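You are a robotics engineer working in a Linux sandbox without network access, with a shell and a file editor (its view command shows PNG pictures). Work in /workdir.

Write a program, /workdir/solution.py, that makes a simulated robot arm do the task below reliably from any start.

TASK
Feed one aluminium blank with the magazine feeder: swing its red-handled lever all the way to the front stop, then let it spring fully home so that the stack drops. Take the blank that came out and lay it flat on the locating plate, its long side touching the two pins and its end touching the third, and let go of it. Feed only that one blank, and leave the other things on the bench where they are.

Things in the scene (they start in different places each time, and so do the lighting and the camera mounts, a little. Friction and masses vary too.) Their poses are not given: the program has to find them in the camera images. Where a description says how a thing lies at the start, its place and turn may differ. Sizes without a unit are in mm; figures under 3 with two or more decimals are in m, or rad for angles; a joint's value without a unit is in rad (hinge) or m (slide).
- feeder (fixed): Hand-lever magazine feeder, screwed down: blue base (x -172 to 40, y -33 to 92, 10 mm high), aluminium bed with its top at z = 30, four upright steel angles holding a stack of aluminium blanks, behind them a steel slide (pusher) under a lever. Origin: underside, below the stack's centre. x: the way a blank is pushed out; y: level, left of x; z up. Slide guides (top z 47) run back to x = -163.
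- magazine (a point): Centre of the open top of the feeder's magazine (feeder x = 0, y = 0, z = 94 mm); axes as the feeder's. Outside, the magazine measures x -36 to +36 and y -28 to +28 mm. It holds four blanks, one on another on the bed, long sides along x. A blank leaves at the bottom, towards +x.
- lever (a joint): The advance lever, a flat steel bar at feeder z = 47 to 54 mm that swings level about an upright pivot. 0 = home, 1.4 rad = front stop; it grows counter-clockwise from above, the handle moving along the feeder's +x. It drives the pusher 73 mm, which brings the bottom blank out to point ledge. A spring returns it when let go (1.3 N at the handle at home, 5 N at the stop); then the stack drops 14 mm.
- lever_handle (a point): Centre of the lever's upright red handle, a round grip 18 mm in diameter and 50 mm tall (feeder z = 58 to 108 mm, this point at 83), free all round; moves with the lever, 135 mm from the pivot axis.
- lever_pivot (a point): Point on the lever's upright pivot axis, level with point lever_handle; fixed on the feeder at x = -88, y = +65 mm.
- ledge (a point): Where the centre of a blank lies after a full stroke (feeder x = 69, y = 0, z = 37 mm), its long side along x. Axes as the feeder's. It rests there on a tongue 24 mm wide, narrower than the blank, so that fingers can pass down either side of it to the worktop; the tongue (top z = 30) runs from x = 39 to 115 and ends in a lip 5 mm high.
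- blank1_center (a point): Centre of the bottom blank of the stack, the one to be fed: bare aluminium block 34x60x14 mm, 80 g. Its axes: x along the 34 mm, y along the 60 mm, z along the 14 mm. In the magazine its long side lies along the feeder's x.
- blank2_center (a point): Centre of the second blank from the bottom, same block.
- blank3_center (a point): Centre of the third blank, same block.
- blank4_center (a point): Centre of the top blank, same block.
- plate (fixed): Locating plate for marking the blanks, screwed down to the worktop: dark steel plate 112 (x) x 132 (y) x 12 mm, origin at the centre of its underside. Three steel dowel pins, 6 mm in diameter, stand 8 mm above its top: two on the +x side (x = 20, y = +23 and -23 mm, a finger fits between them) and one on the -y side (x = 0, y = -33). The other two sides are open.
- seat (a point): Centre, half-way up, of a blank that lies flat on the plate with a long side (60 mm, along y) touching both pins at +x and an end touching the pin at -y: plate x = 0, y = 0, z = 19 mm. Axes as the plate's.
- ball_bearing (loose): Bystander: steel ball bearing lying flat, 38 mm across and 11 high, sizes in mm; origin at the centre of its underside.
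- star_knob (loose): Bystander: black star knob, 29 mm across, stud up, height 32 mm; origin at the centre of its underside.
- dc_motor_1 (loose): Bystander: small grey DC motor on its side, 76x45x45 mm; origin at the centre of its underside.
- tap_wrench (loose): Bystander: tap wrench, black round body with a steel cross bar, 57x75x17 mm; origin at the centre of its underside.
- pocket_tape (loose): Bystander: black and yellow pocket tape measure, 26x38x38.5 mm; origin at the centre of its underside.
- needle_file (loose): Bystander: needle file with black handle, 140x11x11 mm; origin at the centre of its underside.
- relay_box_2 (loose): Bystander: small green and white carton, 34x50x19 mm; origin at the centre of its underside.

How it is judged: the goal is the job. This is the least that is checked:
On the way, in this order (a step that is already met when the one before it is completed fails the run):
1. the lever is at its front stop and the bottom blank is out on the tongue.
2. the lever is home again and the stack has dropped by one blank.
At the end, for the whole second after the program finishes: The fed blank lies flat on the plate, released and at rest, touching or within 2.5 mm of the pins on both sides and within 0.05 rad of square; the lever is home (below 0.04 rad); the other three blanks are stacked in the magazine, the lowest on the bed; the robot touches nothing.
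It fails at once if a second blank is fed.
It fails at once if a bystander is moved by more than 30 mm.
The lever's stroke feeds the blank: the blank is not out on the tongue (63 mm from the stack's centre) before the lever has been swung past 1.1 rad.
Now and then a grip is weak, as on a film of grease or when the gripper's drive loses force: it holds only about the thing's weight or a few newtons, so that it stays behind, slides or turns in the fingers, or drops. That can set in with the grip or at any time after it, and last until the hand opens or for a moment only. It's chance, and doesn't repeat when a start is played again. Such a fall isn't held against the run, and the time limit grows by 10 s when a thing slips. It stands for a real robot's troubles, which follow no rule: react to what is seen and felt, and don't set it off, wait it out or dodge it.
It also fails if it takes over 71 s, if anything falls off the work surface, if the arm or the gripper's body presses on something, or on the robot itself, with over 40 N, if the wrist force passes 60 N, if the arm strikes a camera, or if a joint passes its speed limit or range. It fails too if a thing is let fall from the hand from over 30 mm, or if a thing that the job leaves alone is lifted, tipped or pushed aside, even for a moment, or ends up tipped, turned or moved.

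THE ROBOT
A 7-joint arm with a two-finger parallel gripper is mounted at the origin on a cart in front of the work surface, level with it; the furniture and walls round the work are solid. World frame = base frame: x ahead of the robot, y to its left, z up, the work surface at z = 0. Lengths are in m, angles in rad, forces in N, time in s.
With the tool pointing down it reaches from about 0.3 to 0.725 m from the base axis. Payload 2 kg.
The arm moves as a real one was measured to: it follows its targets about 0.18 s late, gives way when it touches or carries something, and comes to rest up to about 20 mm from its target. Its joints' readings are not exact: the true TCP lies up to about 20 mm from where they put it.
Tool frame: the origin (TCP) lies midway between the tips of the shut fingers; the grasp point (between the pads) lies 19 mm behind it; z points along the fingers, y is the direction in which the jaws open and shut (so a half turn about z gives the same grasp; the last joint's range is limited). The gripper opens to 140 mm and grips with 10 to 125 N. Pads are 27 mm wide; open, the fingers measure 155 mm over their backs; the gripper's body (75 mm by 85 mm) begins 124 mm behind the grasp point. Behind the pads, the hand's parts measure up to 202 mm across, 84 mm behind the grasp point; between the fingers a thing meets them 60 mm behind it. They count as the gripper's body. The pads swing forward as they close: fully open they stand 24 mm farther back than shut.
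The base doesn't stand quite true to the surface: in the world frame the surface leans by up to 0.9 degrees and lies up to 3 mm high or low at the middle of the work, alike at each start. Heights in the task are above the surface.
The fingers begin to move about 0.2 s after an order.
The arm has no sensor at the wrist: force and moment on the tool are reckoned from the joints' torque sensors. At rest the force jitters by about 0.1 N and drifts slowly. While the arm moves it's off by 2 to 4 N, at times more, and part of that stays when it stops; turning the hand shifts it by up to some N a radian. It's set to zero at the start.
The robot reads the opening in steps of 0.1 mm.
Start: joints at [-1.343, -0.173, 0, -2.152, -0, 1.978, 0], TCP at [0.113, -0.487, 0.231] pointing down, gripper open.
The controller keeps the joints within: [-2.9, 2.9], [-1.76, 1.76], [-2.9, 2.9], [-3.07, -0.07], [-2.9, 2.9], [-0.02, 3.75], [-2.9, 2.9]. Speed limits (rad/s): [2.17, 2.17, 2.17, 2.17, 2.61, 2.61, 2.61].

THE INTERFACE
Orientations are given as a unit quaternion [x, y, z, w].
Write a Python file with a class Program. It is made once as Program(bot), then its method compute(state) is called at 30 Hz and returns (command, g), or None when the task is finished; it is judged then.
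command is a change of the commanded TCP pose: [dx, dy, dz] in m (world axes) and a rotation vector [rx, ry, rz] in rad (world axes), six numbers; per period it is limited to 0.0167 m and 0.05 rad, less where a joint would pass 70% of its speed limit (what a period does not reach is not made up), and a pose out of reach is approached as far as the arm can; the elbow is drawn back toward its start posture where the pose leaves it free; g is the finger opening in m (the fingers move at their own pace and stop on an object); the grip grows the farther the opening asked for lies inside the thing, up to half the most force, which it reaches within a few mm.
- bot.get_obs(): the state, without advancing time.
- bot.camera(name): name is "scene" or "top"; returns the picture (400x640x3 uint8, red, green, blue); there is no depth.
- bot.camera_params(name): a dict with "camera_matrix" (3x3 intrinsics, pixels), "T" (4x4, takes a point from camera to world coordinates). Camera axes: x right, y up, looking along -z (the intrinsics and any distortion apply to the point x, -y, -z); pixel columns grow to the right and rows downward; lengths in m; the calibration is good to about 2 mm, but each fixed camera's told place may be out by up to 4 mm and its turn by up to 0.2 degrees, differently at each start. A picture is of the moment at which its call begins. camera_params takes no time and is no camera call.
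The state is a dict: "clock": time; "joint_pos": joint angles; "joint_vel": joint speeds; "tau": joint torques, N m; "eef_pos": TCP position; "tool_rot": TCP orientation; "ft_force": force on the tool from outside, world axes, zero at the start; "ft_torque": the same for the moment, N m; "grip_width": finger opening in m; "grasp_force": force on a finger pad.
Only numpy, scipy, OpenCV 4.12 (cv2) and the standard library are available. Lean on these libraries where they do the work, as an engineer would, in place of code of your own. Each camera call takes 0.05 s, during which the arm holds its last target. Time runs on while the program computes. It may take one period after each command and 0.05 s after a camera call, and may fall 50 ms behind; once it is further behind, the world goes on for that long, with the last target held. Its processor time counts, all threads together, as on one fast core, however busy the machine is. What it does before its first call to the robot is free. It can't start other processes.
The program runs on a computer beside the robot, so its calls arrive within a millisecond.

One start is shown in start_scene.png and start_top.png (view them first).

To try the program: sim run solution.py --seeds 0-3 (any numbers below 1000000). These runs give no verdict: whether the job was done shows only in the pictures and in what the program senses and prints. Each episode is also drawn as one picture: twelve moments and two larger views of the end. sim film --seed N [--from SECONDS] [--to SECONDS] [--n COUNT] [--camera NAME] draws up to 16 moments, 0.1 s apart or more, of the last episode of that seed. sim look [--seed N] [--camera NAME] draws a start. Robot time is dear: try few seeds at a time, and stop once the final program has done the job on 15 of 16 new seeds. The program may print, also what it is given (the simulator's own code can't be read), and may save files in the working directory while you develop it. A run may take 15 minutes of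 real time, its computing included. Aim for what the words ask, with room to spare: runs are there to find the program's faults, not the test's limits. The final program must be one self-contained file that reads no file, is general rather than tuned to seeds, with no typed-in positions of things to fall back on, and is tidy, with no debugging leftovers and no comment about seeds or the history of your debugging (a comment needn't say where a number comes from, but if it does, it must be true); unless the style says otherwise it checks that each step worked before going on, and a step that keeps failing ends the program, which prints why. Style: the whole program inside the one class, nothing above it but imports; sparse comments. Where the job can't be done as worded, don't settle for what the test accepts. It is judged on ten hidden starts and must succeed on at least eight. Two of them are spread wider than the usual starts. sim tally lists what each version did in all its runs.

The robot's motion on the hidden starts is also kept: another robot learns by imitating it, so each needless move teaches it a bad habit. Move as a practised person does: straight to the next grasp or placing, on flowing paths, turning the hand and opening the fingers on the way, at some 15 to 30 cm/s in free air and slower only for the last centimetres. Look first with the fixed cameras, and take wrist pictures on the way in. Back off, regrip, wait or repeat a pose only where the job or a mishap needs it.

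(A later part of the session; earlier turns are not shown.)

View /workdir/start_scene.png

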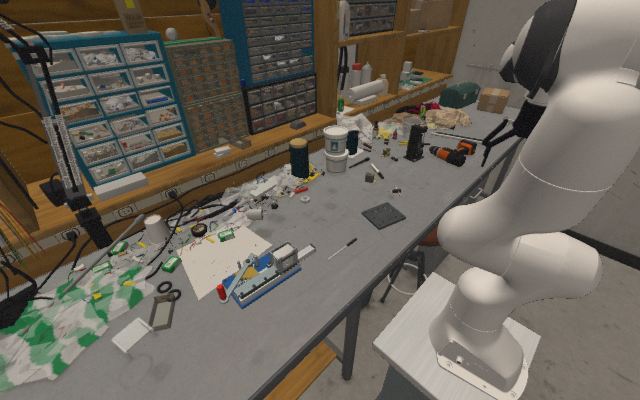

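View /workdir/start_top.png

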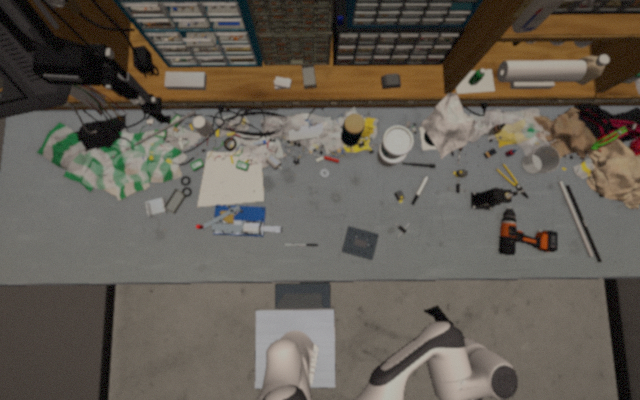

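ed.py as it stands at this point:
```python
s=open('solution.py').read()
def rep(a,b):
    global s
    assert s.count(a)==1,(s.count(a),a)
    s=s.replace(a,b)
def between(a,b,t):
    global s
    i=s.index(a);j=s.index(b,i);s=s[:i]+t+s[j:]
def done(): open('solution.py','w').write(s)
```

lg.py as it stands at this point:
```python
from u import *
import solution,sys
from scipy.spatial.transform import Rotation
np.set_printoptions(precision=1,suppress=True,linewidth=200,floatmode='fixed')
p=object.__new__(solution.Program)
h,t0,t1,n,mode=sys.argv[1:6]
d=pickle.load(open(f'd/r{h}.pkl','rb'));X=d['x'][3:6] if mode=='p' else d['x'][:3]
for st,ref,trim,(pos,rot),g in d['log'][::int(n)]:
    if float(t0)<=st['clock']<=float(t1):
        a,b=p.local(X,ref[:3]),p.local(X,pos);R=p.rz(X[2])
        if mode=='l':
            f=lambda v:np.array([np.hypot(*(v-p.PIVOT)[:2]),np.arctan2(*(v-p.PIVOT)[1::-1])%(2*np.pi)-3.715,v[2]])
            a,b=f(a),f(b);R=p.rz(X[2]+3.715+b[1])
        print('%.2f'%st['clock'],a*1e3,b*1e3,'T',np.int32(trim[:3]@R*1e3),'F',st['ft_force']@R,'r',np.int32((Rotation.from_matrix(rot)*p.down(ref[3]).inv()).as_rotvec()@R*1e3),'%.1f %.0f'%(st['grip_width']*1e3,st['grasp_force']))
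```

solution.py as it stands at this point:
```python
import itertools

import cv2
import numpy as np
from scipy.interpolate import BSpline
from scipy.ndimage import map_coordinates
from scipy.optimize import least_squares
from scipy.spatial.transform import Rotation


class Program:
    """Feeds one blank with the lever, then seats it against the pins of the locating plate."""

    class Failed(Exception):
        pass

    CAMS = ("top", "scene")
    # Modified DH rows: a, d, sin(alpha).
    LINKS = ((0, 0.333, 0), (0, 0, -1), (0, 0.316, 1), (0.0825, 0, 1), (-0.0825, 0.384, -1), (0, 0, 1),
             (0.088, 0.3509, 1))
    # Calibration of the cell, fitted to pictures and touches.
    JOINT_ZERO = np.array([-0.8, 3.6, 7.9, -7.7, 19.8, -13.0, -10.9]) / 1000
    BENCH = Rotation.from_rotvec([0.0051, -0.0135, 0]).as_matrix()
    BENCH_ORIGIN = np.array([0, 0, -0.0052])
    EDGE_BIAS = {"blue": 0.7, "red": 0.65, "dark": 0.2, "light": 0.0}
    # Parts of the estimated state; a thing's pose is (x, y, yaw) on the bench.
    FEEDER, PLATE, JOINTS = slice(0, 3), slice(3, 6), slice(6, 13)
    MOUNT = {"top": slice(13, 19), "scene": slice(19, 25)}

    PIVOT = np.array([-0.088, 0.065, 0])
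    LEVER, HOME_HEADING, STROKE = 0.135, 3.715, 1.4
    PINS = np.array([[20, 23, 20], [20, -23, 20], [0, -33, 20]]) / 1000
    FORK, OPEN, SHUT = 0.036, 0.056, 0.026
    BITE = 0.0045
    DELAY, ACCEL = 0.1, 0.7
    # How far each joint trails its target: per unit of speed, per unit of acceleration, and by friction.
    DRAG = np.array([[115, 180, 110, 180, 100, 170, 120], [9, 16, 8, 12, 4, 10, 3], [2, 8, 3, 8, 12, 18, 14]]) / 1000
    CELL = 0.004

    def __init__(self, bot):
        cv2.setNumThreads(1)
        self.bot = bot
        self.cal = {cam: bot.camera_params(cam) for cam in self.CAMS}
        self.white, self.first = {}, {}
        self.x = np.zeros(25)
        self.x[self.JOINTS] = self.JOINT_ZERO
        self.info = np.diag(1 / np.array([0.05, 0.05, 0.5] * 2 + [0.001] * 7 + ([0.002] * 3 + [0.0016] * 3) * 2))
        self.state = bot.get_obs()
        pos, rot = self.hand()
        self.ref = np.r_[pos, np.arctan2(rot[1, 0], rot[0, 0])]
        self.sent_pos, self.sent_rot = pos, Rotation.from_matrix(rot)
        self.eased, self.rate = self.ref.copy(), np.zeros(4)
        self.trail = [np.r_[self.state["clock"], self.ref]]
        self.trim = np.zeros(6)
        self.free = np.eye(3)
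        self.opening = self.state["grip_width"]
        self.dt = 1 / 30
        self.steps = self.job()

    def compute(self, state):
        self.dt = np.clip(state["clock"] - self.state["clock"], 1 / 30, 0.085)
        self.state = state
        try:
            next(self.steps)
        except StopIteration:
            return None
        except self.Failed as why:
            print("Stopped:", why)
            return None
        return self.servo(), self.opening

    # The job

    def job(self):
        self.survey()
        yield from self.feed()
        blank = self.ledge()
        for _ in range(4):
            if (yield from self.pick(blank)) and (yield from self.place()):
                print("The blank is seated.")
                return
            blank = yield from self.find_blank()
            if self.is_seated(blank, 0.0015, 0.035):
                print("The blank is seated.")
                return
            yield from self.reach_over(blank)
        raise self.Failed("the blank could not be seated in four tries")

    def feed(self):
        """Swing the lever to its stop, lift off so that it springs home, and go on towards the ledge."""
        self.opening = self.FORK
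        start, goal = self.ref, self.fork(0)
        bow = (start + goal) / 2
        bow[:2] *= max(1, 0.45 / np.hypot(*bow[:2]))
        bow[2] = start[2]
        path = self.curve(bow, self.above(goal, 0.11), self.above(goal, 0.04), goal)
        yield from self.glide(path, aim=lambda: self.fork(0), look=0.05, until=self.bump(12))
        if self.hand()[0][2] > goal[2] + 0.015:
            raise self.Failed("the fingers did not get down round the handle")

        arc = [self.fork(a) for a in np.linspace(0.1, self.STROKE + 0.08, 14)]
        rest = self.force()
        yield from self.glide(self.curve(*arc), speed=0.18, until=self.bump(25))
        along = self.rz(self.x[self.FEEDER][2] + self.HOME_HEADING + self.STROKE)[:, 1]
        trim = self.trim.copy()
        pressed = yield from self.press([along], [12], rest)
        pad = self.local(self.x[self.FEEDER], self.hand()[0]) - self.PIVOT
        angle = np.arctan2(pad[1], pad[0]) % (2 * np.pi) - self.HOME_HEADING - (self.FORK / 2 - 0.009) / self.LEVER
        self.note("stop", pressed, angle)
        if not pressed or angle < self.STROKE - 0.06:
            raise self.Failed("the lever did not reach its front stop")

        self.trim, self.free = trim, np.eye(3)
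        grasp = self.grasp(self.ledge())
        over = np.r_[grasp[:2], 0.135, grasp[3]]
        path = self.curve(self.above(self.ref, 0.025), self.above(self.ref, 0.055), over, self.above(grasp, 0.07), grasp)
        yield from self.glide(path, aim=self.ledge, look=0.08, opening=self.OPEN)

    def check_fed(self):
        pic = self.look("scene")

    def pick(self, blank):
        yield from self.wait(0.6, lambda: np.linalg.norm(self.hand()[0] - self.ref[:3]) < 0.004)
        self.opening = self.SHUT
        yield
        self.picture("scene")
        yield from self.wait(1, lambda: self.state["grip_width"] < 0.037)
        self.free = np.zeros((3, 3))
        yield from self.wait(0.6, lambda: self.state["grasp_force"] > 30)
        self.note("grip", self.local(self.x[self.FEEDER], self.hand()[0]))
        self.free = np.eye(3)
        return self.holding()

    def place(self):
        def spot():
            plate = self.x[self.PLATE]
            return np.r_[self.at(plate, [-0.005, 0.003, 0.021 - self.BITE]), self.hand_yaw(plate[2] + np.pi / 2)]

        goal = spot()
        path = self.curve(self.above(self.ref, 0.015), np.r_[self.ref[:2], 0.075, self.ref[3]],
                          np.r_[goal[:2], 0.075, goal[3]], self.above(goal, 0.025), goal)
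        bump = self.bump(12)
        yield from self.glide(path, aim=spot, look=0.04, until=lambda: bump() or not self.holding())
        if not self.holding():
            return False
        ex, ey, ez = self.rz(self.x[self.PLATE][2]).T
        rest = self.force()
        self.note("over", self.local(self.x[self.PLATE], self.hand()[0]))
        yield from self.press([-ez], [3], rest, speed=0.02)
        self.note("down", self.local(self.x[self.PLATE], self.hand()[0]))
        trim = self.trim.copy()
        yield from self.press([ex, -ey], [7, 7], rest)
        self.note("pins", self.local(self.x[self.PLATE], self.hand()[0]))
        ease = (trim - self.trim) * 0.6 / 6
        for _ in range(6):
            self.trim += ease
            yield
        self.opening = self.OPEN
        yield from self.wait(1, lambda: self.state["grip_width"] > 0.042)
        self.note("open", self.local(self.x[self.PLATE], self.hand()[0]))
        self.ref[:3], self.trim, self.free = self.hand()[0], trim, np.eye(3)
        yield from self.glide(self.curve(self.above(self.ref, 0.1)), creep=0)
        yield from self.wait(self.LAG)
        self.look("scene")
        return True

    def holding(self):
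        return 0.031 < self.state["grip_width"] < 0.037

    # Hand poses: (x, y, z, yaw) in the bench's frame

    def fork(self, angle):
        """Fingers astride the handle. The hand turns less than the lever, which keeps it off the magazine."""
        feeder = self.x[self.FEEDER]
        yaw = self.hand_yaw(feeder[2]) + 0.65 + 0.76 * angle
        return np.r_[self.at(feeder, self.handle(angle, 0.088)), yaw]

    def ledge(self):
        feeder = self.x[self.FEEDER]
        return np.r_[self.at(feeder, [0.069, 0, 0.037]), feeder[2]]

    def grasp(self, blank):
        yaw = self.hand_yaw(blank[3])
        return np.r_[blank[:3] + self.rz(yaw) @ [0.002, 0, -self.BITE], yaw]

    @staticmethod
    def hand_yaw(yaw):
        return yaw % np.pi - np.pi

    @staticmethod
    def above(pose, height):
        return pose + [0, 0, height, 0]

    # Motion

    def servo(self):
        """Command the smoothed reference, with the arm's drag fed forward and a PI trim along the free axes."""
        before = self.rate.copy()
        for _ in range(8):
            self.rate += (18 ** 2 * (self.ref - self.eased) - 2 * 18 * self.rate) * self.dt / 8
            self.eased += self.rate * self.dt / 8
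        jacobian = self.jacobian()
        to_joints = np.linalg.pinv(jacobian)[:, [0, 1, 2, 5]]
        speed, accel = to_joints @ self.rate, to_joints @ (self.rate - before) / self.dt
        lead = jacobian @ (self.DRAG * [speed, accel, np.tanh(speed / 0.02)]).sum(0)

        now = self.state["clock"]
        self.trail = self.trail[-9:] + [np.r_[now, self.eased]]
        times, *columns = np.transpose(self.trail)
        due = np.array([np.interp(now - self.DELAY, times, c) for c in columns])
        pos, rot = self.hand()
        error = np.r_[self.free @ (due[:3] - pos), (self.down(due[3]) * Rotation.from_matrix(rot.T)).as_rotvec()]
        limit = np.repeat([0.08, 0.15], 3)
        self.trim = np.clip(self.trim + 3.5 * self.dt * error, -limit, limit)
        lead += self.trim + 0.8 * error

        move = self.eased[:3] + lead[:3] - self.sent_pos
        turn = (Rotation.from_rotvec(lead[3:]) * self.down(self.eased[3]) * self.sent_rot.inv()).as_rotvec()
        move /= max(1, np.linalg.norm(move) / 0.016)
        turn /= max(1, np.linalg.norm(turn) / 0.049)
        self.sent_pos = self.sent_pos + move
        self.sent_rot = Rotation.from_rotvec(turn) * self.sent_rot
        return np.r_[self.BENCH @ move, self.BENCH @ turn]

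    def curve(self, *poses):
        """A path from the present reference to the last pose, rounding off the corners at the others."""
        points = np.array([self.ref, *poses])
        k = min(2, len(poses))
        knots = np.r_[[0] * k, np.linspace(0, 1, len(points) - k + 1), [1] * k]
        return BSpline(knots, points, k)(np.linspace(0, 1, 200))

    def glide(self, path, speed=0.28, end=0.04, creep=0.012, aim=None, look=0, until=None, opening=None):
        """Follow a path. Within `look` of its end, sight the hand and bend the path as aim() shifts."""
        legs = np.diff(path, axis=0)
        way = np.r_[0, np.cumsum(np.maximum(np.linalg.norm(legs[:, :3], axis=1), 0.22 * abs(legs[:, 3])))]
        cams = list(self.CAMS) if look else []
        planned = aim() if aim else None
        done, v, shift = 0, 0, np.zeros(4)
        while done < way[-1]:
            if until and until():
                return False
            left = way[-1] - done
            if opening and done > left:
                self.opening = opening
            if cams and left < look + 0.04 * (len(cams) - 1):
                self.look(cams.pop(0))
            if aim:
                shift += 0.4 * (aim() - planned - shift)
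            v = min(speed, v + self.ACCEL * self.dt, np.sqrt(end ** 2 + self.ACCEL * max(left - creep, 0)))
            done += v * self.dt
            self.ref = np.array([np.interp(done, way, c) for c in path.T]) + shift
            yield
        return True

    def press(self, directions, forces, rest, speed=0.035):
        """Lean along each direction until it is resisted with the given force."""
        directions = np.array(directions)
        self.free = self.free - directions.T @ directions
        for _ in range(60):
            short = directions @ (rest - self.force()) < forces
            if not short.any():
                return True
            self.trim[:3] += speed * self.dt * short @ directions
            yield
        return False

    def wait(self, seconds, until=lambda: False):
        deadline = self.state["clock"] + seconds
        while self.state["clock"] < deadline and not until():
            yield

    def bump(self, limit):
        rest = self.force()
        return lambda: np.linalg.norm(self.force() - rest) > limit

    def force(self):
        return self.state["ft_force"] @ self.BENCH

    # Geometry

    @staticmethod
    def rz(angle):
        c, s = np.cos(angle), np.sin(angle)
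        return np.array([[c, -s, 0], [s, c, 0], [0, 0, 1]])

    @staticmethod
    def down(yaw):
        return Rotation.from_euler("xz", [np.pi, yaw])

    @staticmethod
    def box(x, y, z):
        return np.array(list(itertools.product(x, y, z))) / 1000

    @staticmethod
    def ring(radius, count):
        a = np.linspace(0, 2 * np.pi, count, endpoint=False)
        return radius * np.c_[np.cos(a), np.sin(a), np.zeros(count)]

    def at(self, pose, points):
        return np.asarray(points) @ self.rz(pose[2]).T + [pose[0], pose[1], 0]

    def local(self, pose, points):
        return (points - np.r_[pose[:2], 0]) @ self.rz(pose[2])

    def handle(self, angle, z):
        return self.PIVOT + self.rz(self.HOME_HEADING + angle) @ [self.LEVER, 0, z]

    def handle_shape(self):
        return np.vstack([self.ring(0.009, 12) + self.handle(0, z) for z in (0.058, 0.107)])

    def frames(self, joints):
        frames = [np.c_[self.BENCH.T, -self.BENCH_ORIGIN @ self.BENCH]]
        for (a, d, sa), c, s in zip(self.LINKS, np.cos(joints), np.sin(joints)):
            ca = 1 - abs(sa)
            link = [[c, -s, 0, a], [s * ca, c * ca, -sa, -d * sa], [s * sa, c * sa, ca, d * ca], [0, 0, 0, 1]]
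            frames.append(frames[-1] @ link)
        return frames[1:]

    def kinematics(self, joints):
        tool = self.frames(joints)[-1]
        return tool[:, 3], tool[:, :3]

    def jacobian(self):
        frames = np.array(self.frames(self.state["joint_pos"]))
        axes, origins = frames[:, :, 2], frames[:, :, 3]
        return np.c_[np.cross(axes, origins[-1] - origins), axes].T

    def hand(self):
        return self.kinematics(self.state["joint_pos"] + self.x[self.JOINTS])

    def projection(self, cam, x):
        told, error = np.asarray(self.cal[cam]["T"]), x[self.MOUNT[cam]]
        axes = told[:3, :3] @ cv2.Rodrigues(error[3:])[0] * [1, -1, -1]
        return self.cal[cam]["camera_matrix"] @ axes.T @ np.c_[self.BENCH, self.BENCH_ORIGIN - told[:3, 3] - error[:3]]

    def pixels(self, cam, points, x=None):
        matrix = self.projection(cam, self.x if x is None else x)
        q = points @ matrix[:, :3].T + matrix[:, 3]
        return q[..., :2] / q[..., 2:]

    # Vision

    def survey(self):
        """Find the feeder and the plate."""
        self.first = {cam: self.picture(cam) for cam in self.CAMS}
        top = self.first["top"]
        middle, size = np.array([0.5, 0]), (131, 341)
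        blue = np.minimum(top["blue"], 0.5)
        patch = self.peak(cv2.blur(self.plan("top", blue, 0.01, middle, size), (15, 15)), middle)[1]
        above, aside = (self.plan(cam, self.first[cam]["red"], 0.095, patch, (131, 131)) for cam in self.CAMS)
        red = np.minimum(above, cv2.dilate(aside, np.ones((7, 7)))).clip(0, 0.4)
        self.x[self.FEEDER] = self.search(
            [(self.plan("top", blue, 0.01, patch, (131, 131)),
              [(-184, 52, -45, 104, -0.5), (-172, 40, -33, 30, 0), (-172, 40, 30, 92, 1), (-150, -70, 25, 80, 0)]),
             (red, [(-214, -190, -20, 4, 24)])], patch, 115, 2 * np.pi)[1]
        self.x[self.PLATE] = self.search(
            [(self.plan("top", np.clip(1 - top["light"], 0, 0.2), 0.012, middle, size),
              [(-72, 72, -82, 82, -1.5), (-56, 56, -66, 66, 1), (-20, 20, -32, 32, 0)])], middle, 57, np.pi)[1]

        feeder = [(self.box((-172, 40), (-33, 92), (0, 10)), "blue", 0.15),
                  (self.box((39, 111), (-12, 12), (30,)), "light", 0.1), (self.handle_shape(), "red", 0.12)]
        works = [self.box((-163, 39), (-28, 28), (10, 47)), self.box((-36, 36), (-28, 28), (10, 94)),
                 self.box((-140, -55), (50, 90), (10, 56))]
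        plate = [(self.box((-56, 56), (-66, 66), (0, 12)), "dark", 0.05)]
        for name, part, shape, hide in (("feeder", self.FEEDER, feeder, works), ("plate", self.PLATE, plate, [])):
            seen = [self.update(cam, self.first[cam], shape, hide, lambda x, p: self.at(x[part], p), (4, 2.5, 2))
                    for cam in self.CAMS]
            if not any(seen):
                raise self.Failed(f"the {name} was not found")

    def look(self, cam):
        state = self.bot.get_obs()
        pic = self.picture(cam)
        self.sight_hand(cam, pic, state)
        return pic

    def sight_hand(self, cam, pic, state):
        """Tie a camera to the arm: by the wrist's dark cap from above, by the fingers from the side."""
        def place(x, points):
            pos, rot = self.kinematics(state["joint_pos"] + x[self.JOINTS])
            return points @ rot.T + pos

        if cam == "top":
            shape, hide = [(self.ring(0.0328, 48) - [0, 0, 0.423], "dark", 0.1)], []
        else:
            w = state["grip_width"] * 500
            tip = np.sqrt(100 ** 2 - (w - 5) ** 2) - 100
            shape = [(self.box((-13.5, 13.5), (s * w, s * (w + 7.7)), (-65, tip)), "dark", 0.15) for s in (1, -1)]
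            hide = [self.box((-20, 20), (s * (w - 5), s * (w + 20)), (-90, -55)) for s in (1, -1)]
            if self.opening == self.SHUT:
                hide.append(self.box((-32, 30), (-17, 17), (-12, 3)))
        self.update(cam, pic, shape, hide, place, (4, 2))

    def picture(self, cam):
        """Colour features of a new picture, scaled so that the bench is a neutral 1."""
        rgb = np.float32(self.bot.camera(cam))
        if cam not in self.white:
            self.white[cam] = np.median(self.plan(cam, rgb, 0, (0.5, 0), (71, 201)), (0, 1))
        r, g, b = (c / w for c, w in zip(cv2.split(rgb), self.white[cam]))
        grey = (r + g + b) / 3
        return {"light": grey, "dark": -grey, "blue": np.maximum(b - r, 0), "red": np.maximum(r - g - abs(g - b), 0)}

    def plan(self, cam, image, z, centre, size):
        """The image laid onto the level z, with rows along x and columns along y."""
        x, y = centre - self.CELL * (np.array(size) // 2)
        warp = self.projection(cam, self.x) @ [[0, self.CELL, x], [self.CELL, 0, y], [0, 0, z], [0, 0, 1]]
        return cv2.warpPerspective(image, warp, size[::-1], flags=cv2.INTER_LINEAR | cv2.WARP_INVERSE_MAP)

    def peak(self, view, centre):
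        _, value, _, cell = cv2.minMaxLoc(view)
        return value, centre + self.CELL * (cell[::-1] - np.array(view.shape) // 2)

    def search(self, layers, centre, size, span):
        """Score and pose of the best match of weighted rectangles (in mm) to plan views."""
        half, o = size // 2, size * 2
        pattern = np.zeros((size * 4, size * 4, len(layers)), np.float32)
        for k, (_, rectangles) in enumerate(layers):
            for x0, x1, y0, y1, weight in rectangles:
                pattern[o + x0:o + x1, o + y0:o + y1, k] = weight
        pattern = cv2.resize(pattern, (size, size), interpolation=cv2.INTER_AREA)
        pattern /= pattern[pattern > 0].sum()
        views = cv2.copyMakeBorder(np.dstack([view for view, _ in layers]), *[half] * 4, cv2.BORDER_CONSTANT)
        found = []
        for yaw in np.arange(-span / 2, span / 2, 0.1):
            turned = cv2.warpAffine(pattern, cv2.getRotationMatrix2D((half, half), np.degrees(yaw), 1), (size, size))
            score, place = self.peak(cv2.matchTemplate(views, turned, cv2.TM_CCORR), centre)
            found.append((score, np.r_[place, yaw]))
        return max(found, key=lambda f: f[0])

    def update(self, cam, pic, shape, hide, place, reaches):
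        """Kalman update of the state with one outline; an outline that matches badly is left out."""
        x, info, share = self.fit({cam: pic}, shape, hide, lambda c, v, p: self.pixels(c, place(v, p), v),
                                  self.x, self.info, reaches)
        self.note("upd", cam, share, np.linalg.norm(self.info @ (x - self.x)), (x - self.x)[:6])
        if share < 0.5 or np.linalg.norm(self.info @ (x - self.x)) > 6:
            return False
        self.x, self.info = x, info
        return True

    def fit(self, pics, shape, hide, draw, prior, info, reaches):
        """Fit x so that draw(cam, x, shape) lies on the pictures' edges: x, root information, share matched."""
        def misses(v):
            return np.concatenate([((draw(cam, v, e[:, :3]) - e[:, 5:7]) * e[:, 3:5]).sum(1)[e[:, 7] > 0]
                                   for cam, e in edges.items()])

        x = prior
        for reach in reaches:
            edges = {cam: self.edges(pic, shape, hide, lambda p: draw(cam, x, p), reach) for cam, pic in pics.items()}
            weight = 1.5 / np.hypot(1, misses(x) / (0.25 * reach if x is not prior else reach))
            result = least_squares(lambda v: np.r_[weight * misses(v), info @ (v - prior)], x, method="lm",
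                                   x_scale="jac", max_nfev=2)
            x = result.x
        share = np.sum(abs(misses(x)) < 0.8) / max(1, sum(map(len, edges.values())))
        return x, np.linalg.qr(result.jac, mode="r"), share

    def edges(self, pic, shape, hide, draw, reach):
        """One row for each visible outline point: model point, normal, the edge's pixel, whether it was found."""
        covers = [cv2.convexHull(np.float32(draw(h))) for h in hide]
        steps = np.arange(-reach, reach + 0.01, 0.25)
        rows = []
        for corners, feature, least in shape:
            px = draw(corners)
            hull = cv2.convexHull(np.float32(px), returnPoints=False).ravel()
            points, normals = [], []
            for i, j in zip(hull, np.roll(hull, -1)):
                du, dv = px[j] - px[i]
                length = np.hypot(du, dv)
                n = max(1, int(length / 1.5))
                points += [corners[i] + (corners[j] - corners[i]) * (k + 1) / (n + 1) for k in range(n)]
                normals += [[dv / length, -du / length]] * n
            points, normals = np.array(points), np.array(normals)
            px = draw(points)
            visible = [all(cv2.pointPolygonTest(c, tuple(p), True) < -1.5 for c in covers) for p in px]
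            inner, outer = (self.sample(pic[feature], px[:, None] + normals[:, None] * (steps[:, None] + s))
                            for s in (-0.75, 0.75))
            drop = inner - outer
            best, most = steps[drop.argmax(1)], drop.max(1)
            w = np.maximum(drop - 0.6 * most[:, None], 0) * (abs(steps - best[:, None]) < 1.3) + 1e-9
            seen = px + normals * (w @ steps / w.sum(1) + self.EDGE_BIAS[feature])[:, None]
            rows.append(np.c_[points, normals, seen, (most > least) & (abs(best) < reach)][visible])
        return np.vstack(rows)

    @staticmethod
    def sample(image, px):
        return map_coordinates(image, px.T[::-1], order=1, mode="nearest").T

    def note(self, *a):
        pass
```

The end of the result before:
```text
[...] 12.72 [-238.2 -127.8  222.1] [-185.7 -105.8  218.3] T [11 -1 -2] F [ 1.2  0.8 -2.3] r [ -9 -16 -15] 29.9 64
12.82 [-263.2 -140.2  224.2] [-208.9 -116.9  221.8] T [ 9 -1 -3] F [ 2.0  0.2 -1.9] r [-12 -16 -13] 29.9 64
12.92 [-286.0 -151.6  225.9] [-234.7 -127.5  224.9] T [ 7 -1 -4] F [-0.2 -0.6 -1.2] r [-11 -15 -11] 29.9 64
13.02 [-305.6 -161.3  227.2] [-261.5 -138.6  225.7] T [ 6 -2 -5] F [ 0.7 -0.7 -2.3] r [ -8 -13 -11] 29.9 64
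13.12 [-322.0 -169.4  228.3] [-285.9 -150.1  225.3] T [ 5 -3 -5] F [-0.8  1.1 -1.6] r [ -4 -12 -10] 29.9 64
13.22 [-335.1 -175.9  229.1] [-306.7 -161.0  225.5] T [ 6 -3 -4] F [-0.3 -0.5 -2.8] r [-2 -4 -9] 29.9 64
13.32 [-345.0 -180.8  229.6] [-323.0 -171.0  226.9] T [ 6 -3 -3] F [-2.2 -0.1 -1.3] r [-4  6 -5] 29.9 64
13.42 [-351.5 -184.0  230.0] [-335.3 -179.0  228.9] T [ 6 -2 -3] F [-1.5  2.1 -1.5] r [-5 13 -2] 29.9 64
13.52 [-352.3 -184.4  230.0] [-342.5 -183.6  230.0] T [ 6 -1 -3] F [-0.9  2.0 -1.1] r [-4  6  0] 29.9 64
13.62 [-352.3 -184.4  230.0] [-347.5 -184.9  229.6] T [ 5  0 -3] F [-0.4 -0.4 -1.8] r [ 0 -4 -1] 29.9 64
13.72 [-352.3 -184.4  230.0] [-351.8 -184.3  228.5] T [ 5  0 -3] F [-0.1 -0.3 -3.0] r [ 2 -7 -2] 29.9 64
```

```bash
cd /workdir; python3 - <<'E'
from ed import *
rep('[np.r_[self.state["clock"], self.ref]]','[np.r_[self.state["clock"], self.eased, self.rate]]')
rep("[np.r_[now, self.eased]]","[np.r_[now, self.eased, self.rate]]")
rep("3.5 * self.dt * error","3 * self.dt * error")
rep('''        lead += self.trim + 0.8 * error
''','''        slip = np.r_[due[4:7], 0, 0, due[7]] - jacobian @ self.state["joint_vel"]
        lead += self.trim + 0.4 * error + 0.06 * slip
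''')
rep("a PI trim","a PID trim")
between('''        legs = np.diff(path''','''    def press''','''        legs = np.diff(path, axis=0) * [1, 1, 1, 0.22]
        lengths = np.maximum(np.linalg.norm(legs[:, :3], axis=1), abs(legs[:, 3])) + 1e-9
        way = np.r_[0, np.cumsum(lengths)]
        bends = np.linalg.norm(np.diff(legs / lengths[:, None], axis=0), axis=1) / lengths[1:]
        limit = np.minimum(speed ** 2, self.ACCEL / (np.r_[0, bends, 0] + 1e-9))
        limit[way >= way[-1] - creep] = end ** 2
        limit = np.minimum.accumulate((limit + self.ACCEL * way)[::-1])[::-1] - self.ACCEL * way
        cams = list(self.CAMS) if aim else []
        planned = aim() if aim else None
        done, v, shift = 0, 0, np.zeros(4)
        while done < way[-1]:
            if until and until():
                return False
            left = way[-1] - done
            if opening and done > left:
                self.opening = opening
            if left < 0.008 * len(cams):
                self.look(cams.pop(0))
                shift = aim() - planned
            v = min(v + self.ACCEL * self.dt, np.sqrt(max(np.interp(done, way, limit), 0.02 ** 2)))
            done += v * self.dt
            self.ref = np.array([np.interp(done, way, c) for c in path.T]) + shift
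            yield
        return True

''')
rep("aim=None, look=0, ","aim=None, ")
rep("Within `look` of its end, sight the hand and bend the path as aim() shifts","Given an aim, sight the hand near the end and shift the path as aim() shifts")
rep(", look=0.05","");rep(", look=0.04","");rep("aim=self.ledge, look=0.08, ","")
rep("0.036, 0.056, 0.026","0.036, 0.056, 0.02")
rep("return 0.031 <","return 0.027 <")
rep("speed=0.18, until","speed=0.2, end=0.06, creep=0.004, until")
rep("[12], rest)","[12], rest, speed=0.06)")
rep('''        yield
        self.picture("scene")
''','''        yield
        self.look("scene")
        self.look("top")
''')
rep("if self.opening == self.SHUT:","if self.opening == self.SHUT and self.holding():")
rep("[-0.005, 0.003, 0.021 - self.BITE]","[-0.005, 0.003, 0.022 - self.BITE]")
done()
E
cat solution.py dev_tail.py > dev.py; sim run dev.py --seeds 0-1 | grep -v '0.00 upd'; python3 lg.py 8ccf31 3.9 5.4 3 l; python3 lg.py 8ccf31 7.4 10.5 3 f;python3 lg.py 8ccf31 10.5 15.5 3 p
```

```text
seed 0: ran (19.32 s, 0.25 s of it while the program computed)
  peaks (forces smoothed over 0.04 s; joint_speed as a share of its limit): {'wrist_N': 14.19, 'joint_speed': 0.48}
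  printed:
    4.52 upd top 0.792 0.51 [-0.0003 -0.0006 -0.     -0.0003 -0.0006 -0.0001] F [-1.9 -0.4 -0.6] g 36.0 0
    4.67 upd scene 0.806 0.653 [ 0.0003  0.0004 -0.0002  0.0003  0.0004  0.0001] F [-3.2  0.3 -1. ] g 36.0 0
    6.72 stop True 1.413 F [-7.6 11.2  1.7] g 36.0 6
    10.62 upd scene 0.87 0.734 [ 0.0003 -0.0003  0.0003  0.0003 -0.0003  0.0002] F [ 0.9 -0.3  0.9] g 56.0 0
    10.62 upd top 1.0 0.674 [ 0.0003 -0.0003  0.0003  0.0004 -0.0004  0.0003] F [ 0.9 -0.3  0.9] g 56.0 0
    10.92 grip [ 0.0703 -0.001   0.0351] F [1.9 0.2 1.5] g 29.9 65
    12.85 upd top 0.958 1.203 [ 0.0003 -0.0001  0.0002  0.0005 -0.      0.0002] F [-0.7  1.1 -0.6] g 29.9 65
    13.00 upd scene 1.0 0.2 [-0.     -0.     -0.0001 -0.0001 -0.     -0.    ] F [-0.  -0.  -1.3] g 29.9 65
    13.22 over [-0.0071  0.0049  0.0248] F [-0.7  0.2 -0.8] g 29.9 65
    13.88 down [-0.0053  0.0029  0.0176] F [-2.6  0.7  3.8] g 29.9 66
    14.32 pins [ 0.     -0.0001  0.0176] F [-10.1   4.5   9.9] g 29.9 66
    14.78 open [ 0.0001 -0.0002  0.0165] F [-2.3  0.5 -0.1] g 44.0 0
    FAIL Traceback (most recent call last):
      File "/workdir/dev.py", line 511, in all
        try: yield from s.job()
             ^^^^^^^^^^^^^^^^^^
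      File "/workdir/dev.py", line 79, in job
        if (yield from self.pick(blank)) and (yield from self.place()):
                                              ^^^^^^^^^^^^^^^^^^^^^^^
      File "/workdir/dev.py", line 164, in place
        yield from self.wait(self.LAG)
                             ^^^^^^^^
    AttributeError: 'Program' object has no attribute 'LAG'
    
    END 15.6
    TRUTH top [ 0.7  0.1 -2.7] 1.0
    TRUTH scene [-0.1  0.5 16.4] 1.0
    8ccf31 [ 0.5929  0.1124 -1.6832  0.4164 -0.1247  0.3562] [-0.4  0.1 -0.4 -0.2 -0.  -0.2  0. ]
seed 1: ran (20.19 s, 0.23 s of it while the program computed)
  peaks (forces smoothed over 0.04 s; joint_speed as a share of its limit): {'wrist_N': 13.9, 'joint_speed': 0.5}
  printed:
    4.29 upd top 0.979 0.328 [ 0.0002 -0.0002 -0.      0.0003 -0.0003 -0.    ] F [ 0.4  3.3 -0.4] g 36.0 0
    4.44 upd scene 1.0 1.739 [-0.0007 -0.001   0.0004 -0.0007 -0.001  -0.0001] F [-0.2  2.2 -1.7] g 36.0 0
    6.42 stop True 1.4 F [-9.4 11.9  3.9] g 36.0 4
    10.32 upd scene 0.857 0.874 [-0.0004 -0.     -0.0004 -0.0005 -0.0003 -0.0003] F [-0.6  0.4  1.1] g 56.0 0
    10.32 upd top 0.938 0.668 [ 0.0003 -0.0002  0.0002  0.0004 -0.0003  0.0003] F [-0.6  0.4  1.1] g 56.0 0
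    10.62 grip [0.0707 0.0003 0.035 ] F [1.9 0.4 1.6] g 30.1 65
    12.82 upd top 1.0 0.934 [ 0.0001 -0.0002  0.      0.0002 -0.0005  0.0001] F [-0.2  0.6  0.7] g 30.1 65
    12.97 upd scene 1.0 0.142 [-0.      0.     -0.0001 -0.     -0.     -0.    ] F [ 0.8  0.8 -1.2] g 30.1 65
    13.16 over [-0.0048  0.0036  0.0217] F [-0.7 -0.2  0.5] g 30.1 65
    14.09 down [-0.004   0.0041  0.0164] F [-0.3  2.4  3.5] g 30.1 66
    14.86 pins [ 0.0015 -0.0023  0.0165] F [-6.8  8.8  7.4] g 30.1 66
    15.32 open [ 0.0023 -0.0027  0.0148] F [-0.4  1.2 -0.5] g 44.0 0
    FAIL Traceback (most recent call last):
      File "/workdir/dev.py", line 511, in all
        try: yield from s.job()
             ^^^^^^^^^^^^^^^^^^
      File "/workdir/dev.py", line 79, in job
        if (yield from self.pick(blank)) and (yield from self.place()):
                                              ^^^^^^^^^^^^^^^^^^^^^^^
      File "/workdir/dev.py", line 164, in place
        yield from self.wait(self.LAG)
                             ^^^^^^^^
    AttributeError: 'Program' object has no attribute 'LAG'
    
    END 16.1
    TRUTH top [ 1.2 -1.2 -3.3] 0.96
    TRUTH scene [ 0.   0.6 35.8] 1.0
    699124 [ 0.4752  0.1126 -1.3943  0.6132 -0.2488 -0.113 ] [ 0.2 -0.2  0.2  0.2  0.2  0.5 -0. ]
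seed 0 drawn, picture: /workdir/pics/film_21_0.png
seed 1 drawn, picture: /workdir/pics/film_21_1.png
2 run
3.95 [135.2   9.8 168.2] [120.9 170.3 178.7] T [ -8 -20   1] F [ 2.6  1.9 -0.3] r [  8  -5 -10] 36.0 0
4.05 [136.1   2.7 158.5] [127.4  80.5 170.8] T [ -5 -22   2] F [ 3.3  0.6 -1.1] r [ 9  0 -6] 36.0 0
4.15 [136.1   2.7 142.7] [132.3  27.2 163.5] T [ -4 -22   3] F [ 2.4 -0.1  0.2] r [ 7  3 -2] 36.0 0
4.25 [136.1   2.7 126.1] [135.3  15.8 153.2] T [ -3 -23   4] F [ 0.4 -0.3  1.9] r [10  5  1] 36.0 0
4.35 [136.1   2.7 113.2] [136.7  11.8 135.5] T [ -3 -23   5] F [ 1.3  2.9 -2.9] r [12  5  4] 36.0 0
4.45 [136.1   2.7 104.0] [136.2   2.4 117.2] T [ -3 -23   8] F [ 0.8  1.1 -2.5] r [12  5  3] 36.0 0
4.60 [135.7   6.4  96.6] [133.6  -4.8 101.8] T [ -2 -23  11] F [ 1.0  1.7 -0.8] r [10  9  1] 36.0 0
4.75 [135.9   2.8  90.6] [133.4 -15.5  98.2] T [ -1 -22  12] F [ 1.2  2.4 -0.3] r [ 4 11  0] 36.0 0
4.85 [135.9   7.4  88.0] [134.4 -17.3  96.0] T [  0 -21  12] F [ 1.0  2.3 -0.1] r [ 2  8 -6] 36.0 0
4.95 [135.7  49.0  88.0] [134.9 -16.7  92.1] T [  0 -20  11] F [ 1.6  1.7 -1.7] r [  0   7 -40] 36.0 0
5.05 [135.8 132.3  88.0] [136.8 -15.0  90.1] T [  0 -19  11] F [ 0.8  1.1 -1.8] r [ -4   2 -89] 36.0 0
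5.15 [135.8 248.5  88.0] [140.2  16.4  92.8] T [ -2 -17  10] F [ 1.1  1.6 -0.6] r [  -9   -6 -139] 36.0 0
5.25 [135.8 367.3  88.0] [141.2  99.5  94.7] T [ -5 -15   8] F [ 1.1 -0.3 -1.5] r [ -12   -4 -165] 36.0 1
5.35 [135.8 486.1  88.0] [141.3 190.4  94.5] T [ -8 -11   6] F [ 3.9 -2.1  0.7] r [ -21   -4 -172] 36.0 2
7.45 [-17.2 -50.6 137.3] [-11.3 -49.8 135.9] T [ 4 17  1] F [ 4.2 -3.7 -2.3] r [ 11  -8 125] 36.0 0
7.55 [-10.8 -47.0 138.8] [-10.0 -50.5 136.8] T [ 0 16  0] F [ 0.5 -3.3 -1.6] r [  6 -10 187] 36.0 0
7.65 [ -3.9 -43.1 139.6] [ -6.9 -51.4 137.1] T [-2 16  0] F [ 0.4 -3.5 -1.6] r [ -1 -12 232] 36.0 0
7.75 [  3.0 -39.2 139.8] [ -2.1 -49.1 137.1] T [-4 17  1] F [ 0.2 -3.8 -1.7] r [ -5 -14 247] 36.0 0
7.85 [  9.9 -35.2 139.7] [  3.4 -44.8 137.1] T [-6 17  1] F [ 0.5 -3.2 -0.3] r [ -7 -14 252] 36.0 0
7.95 [ 16.8 -31.3 139.4] [  9.2 -40.1 137.1] T [-8 18  2] F [ 0.5 -4.7 -1.1] r [ -8 -15 252] 36.0 0
8.05 [ 23.8 -27.4 138.9] [ 15.2 -35.4 137.1] T [-10  18   3] F [-1.3 -2.6 -0.7] r [ -9 -15 252] 36.0 0
8.15 [ 30.7 -23.5 138.2] [ 21.5 -31.0 137.1] T [-11  18   4] F [-0.3 -3.2 -0.7] r [ -9 -16 251] 36.0 0
8.25 [ 37.6 -19.6 137.2] [ 27.6 -26.9 137.0] T [-12  18   4] F [ 0.9 -4.1 -0.0] r [ -9 -15 250] 36.0 0
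8.35 [ 44.5 -15.7 136.0] [ 33.3 -23.0 136.7] T [-13  18   5] F [ 0.6 -2.5 -0.3] r [-10 -11 248] 36.0 0
8.45 [ 51.0 -12.0 134.5] [ 39.3 -19.2 136.0] T [-13  18   5] F [-1.3 -2.1 -0.1] r [-10  -7 239] 55.3 0
8.55 [ 56.5  -8.9 132.7] [ 45.3 -15.8 135.0] T [-13  18   5] F [-2.0 -1.7 -0.7] r [-11  -4 215] 56.0 0
8.65 [ 61.2  -6.2 130.6] [ 50.9 -12.8 133.7] T [-13  18   5] F [-0.3 -1.5 -0.3] r [-12  -1 185] 56.0 0
8.75 [ 65.0  -4.1 128.3] [ 55.7 -10.1 132.7] T [-13  18   5] F [-1.5 -0.0 -1.5] r [-13   0 152] 56.0 0
8.85 [ 67.9  -2.5 125.6] [ 59.5  -7.3 131.9] T [-13  19   5] F [-1.3 -0.8 -0.4] r [-12   2 120] 56.0 0
8.95 [ 69.9  -1.4 122.2] [ 62.6  -3.6 130.4] T [-12  19   4] F [ 0.7 -1.5 -0.1] r [-7  4 86] 56.0 0
9.05 [ 70.5  -1.0 117.8] [ 65.7  -1.7 127.4] T [-11  19   4] F [ 1.3 -1.5 -1.0] r [-6  4 45] 56.0 0
9.15 [ 70.5  -1.0 108.6] [ 68.0  -1.2 122.4] T [-11  18   3] F [0.0 0.0 0.2] r [-9  3 12] 56.0 0
9.25 [70.5 -1.0 92.3] [ 68.6  -1.1 114.4] T [-10  18   4] F [0.5 0.2 1.9] r [-11   3   0] 56.0 0
9.35 [70.5 -1.0 74.6] [ 68.8  -1.7 100.9] T [-10  19   5] F [-0.8  2.4  0.6] r [-10   3  -2] 56.0 0
9.45 [70.5 -1.0 60.5] [69.5 -2.9 82.2] T [-10  19   7] F [ 0.2 -0.6 -0.9] r [-10   2  -3] 56.0 0
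9.55 [70.5 -1.0 50.1] [70.1 -3.2 65.0] T [-9 20  9] F [ 0.4  0.0 -1.9] r [-9  1 -3] 56.0 0
9.65 [70.5 -1.0 43.4] [70.2 -2.3 54.1] T [-9 20 12] F [ 1.8 -0.2 -0.8] r [-7  0 -3] 56.0 0
9.75 [70.5 -1.0 39.4] [70.2 -1.3 48.3] T [-9 20 13] F [ 2.1  0.5 -1.0] r [-4  0 -3] 56.0 0
9.85 [70.5 -1.0 35.4] [70.2 -0.8 45.7] T [-9 20 13] F [1.5 1.0 0.5] r [-1  1 -3] 56.0 0
9.95 [70.5 -1.0 32.5] [70.3 -0.5 43.7] T [-9 20 12] F [2.0 0.7 1.7] r [ 0  1 -3] 56.0 0
10.05 [70.5 -1.0 32.5] [70.4 -0.7 40.2] T [-9 20 10] F [ 0.9 -0.7  0.4] r [ 1  1 -4] 56.0 0
10.15 [70.5 -1.0 32.5] [70.5 -0.5 37.6] T [-9 20  9] F [-0.3  1.0  0.7] r [ 2  1 -4] 56.0 0
10.25 [70.5 -1.0 32.5] [70.5 -0.4 37.3] T [-9 20  7] F [0.3 0.9 1.0] r [ 2  1 -4] 56.0 0
10.35 [70.5 -1.0 32.5] [70.4 -0.4 37.3] T [-9 20  6] F [0.6 0.9 0.6] r [ 2  1 -4] 56.0 0
10.45 [70.5 -1.0 32.5] [70.3 -0.4 37.3] T [-9 19  5] F [0.3 1.0 0.6] r [ 2  1 -3] 56.0 0
10.55 [215.3  98.3  32.5] [215.9  98.3  37.1] T [21  0  3] F [ 0.7 -0.5  0.8] r [ 0 -2 -3] 56.0 0
10.75 [215.3  98.3  32.5] [214.9  98.6  35.3] T [21  0  2] F [ 0.7 -0.6  1.0] r [ 1  0 -3] 56.0 0
10.85 [215.3  98.3  32.5] [214.5  98.8  34.5] T [22  0  1] F [ 0.7 -0.3  1.4] r [ 1  2 -3] 42.0 0
10.95 [215.3  98.3  34.8] [215.3  98.6  35.3] T [22  0  0] F [ 1.4 -0.4 -0.3] r [ 1  0 -3] 29.9 65
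11.05 [215.3  98.3  44.2] [215.3  98.7  34.9] T [22  0  0] F [ 1.2 -0.5 -0.1] r [ 1  0 -3] 29.9 65
11.15 [215.3  98.3  55.0] [216.4  98.5  36.5] T [22  0  0] F [-0.4 -0.2 -3.6] r [ 0 -2 -2] 29.9 65
11.25 [215.2  98.2  62.0] [220.6  97.6  44.4] T [20  0  0] F [-0.5 -0.2 -3.2] r [ -2 -12  -2] 29.9 65
11.35 [211.1  96.4  66.1] [220.8  97.9  54.6] T [19  0  0] F [-0.8  1.1 -2.7] r [  0 -11 -11] 29.9 65
11.45 [199.8  91.6  69.6] [218.5  98.5  61.4] T [17  0  0] F [ 1.3  0.3 -1.9] r [  0  -8 -32] 29.9 65
11.55 [181.7  83.8  72.2] [211.5  97.1  63.2] T [16 -1  1] F [ 2.5  1.6 -2.4] r [  2  -2 -58] 29.9 65
11.65 [157.4  73.3  74.0] [199.0  91.4  65.3] T [15 -1  2] F [ 2.0  0.9 -1.6] r [  4   1 -86] 29.9 65
11.75 [131.7  62.2  74.8] [180.7  81.4  69.6] T [15 -1  3] F [ 1.9 -0.1 -1.8] r [   4    2 -102] 29.9 65
11.85 [106.0  51.1  75.0] [155.6  69.5  72.8] T [14 -1  3] F [ 1.1 -0.7 -2.2] r [   4    2 -108] 29.9 65
11.95 [80.3 40.1 74.8] [128.1  58.7  74.0] T [14  0  4] F [ 1.9 -0.5 -1.9] r [   5    2 -110] 29.9 65
12.05 [57.1 30.1 74.0] [101.8  49.4  74.1] T [15  0  4] F [-0.3  0.8 -2.5] r [   6    0 -103] 29.9 65
12.15 [37.2 21.5 72.7] [76.4 39.1 73.8] T [16  0  4] F [ 1.0 -0.2 -2.2] r [  1   0 -87] 29.9 65
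12.25 [20.7 14.4 70.7] [53.6 29.6 73.0] T [16  0  4] F [-1.4  2.4 -1.0] r [ -1   0 -70] 29.9 65
12.35 [ 7.7  8.8 68.0] [34.8 22.1 71.8] T [17  0  4] F [-1.4  2.2 -0.1] r [ -2  -1 -55] 29.9 65
12.45 [-1.5  4.9 64.2] [19.6 15.6 70.0] T [18  0  5] F [-0.7  1.1 -2.3] r [ -3  -3 -39] 29.9 65
12.55 [-5.3  3.2 59.0] [ 8.0 10.6 67.3] T [18  0  5] F [ 0.1  1.0 -1.0] r [ -4  -4 -21] 29.9 65
12.65 [-5.3  3.2 50.4] [ 0.0  6.9 63.4] T [18  0  5] F [-0.1  0.5 -1.8] r [-4 -5 -4] 29.9 65
12.75 [-5.3  3.2 38.8] [-5.5  6.8 57.5] T [18 -1  5] F [-0.7  1.7  0.1] r [-2 -2  0] 29.9 65
12.85 [-4.9  3.0 30.9] [-7.5  7.0 47.7] T [19 -2  5] F [-0.3  1.3 -0.6] r [-4 -1 -1] 29.9 65
13.00 [-5.0  3.0 23.7] [-8.3  6.8 32.7] T [20 -4  6] F [ 0.0 -0.0 -1.3] r [-2  1 -1] 29.9 65
13.15 [-5.0  3.0 17.7] [-7.5  5.4 26.0] T [21 -5  6] F [-0.1  0.6 -1.2] r [-3  0 -2] 29.9 65
13.25 [-5.0  3.0 17.5] [-6.9  4.6 24.0] T [22 -6  4] F [-1.3  0.5 -1.1] r [-3 -3 -3] 29.9 65
13.35 [-5.0  3.0 17.5] [-6.6  3.8 21.3] T [22 -6  2] F [-2.5  0.4 -1.3] r [-3 -3 -3] 29.9 65
13.45 [-5.0  3.0 17.5] [-6.1  2.9 20.3] T [23 -6  0] F [-2.9  1.6 -1.0] r [-3 -2 -3] 29.9 65
13.55 [-5.0  3.0 17.5] [-5.3  2.3 20.0] T [23 -6 -1] F [-2.6  1.9 -1.0] r [-4 -1 -3] 29.9 65
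13.65 [-5.0  3.0 17.5] [-5.6  2.7 19.0] T [23 -6 -3] F [-2.8  0.5 -1.6] r [-2  0 -2] 29.9 65
13.75 [-5.0  3.0 17.5] [-6.1  3.3 17.6] T [23 -6 -5] F [-2.0  0.3  1.7] r [ 0  2 -2] 29.9 66
13.85 [-5.0  3.0 17.5] [-5.4  2.9 17.7] T [23 -6 -7] F [-1.8  0.7  1.0] r [ 0  1 -1] 29.9 65
13.95 [-5.0  3.0 17.5] [-5.0  2.8 17.6] T [27 -9 -7] F [-2.8  1.5  3.0] r [ 0  0 -1] 29.9 66
14.05 [-5.0  3.0 17.5] [-4.4  2.4 17.6] T [ 30 -13  -7] F [-2.6  2.3  2.7] r [0 0 0] 29.9 66
14.15 [-5.0  3.0 17.5] [-2.5  0.9 17.6] T [ 34 -16  -7] F [-2.6  2.6  2.2] r [ 0 -1  0] 29.9 66
14.25 [-5.0  3.0 17.5] [ 0.1 -0.0 17.6] T [ 36 -20  -7] F [-10.3   5.6  14.2] r [ 0 -2  0] 29.9 67
14.35 [-5.0  3.0 17.5] [ 0.1 -0.1 17.6] T [ 35 -18  -7] F [-8.5  7.8  9.7] r [ 2 -1 -1] 29.9 66
14.45 [-5.0  3.0 17.5] [ 0.1 -0.1 17.6] T [ 30 -13  -7] F [-8.8  7.6 10.9] r [ 4  1 -1] 29.9 66
14.55 [-5.0  3.0 17.5] [ 0.1 -0.1 17.6] T [ 29 -12  -7] F [-9.2  7.0 10.8] r [ 4  2 -1] 29.9 66
14.65 [-5.0  3.0 17.5] [ 0.0 -0.1 17.6] T [ 29 -12  -7] F [-8.9  6.6 11.3] r [ 4  2 -1] 29.9 66
14.75 [-5.0  3.0 17.5] [-0.3  0.2 17.1] T [ 29 -12  -7] F [-3.4  1.6 -0.9] r [ 5  3 -1] 35.9 0
14.85 [ 0.1 -0.2 21.2] [ 1.2 -1.4 15.3] T [22 -5 -6] F [-1.7  0.5 -0.2] r [ 0  0 -1] 55.6 0
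14.95 [ 0.1 -0.2 32.9] [ 1.7 -1.8 13.2] T [20 -4 -5] F [-1.1  0.5 -1.6] r [1 1 0] 56.0 0
15.05 [ 0.1 -0.2 51.6] [ 5.4 -3.9 17.3] T [19 -3 -3] F [-2.2  0.2 -1.7] r [-3 -5  0] 56.0 0
15.15 [ 0.1 -0.2 72.1] [ 8.9 -5.2 31.3] T [16 -1 -1] F [-2.6  0.6 -3.1] r [-1 -9  0] 56.0 0
15.25 [ 0.1 -0.2 89.0] [ 9.9 -4.5 53.7] T [14  0 -1] F [-0.2  0.1 -1.5] r [ 4 -8  0] 56.0 0
15.35 [  0.1  -0.2 102.2] [ 9.2 -3.7 76.4] T [11  0 -1] F [-0.6  0.2 -1.5] r [  3 -13   3] 56.0 0
15.45 [  0.1  -0.2 111.7] [ 5.1 -1.0 92.8] T [ 9  1 -3] F [-1.3  1.5 -1.0] r [  3 -12   7] 56.0 0
```

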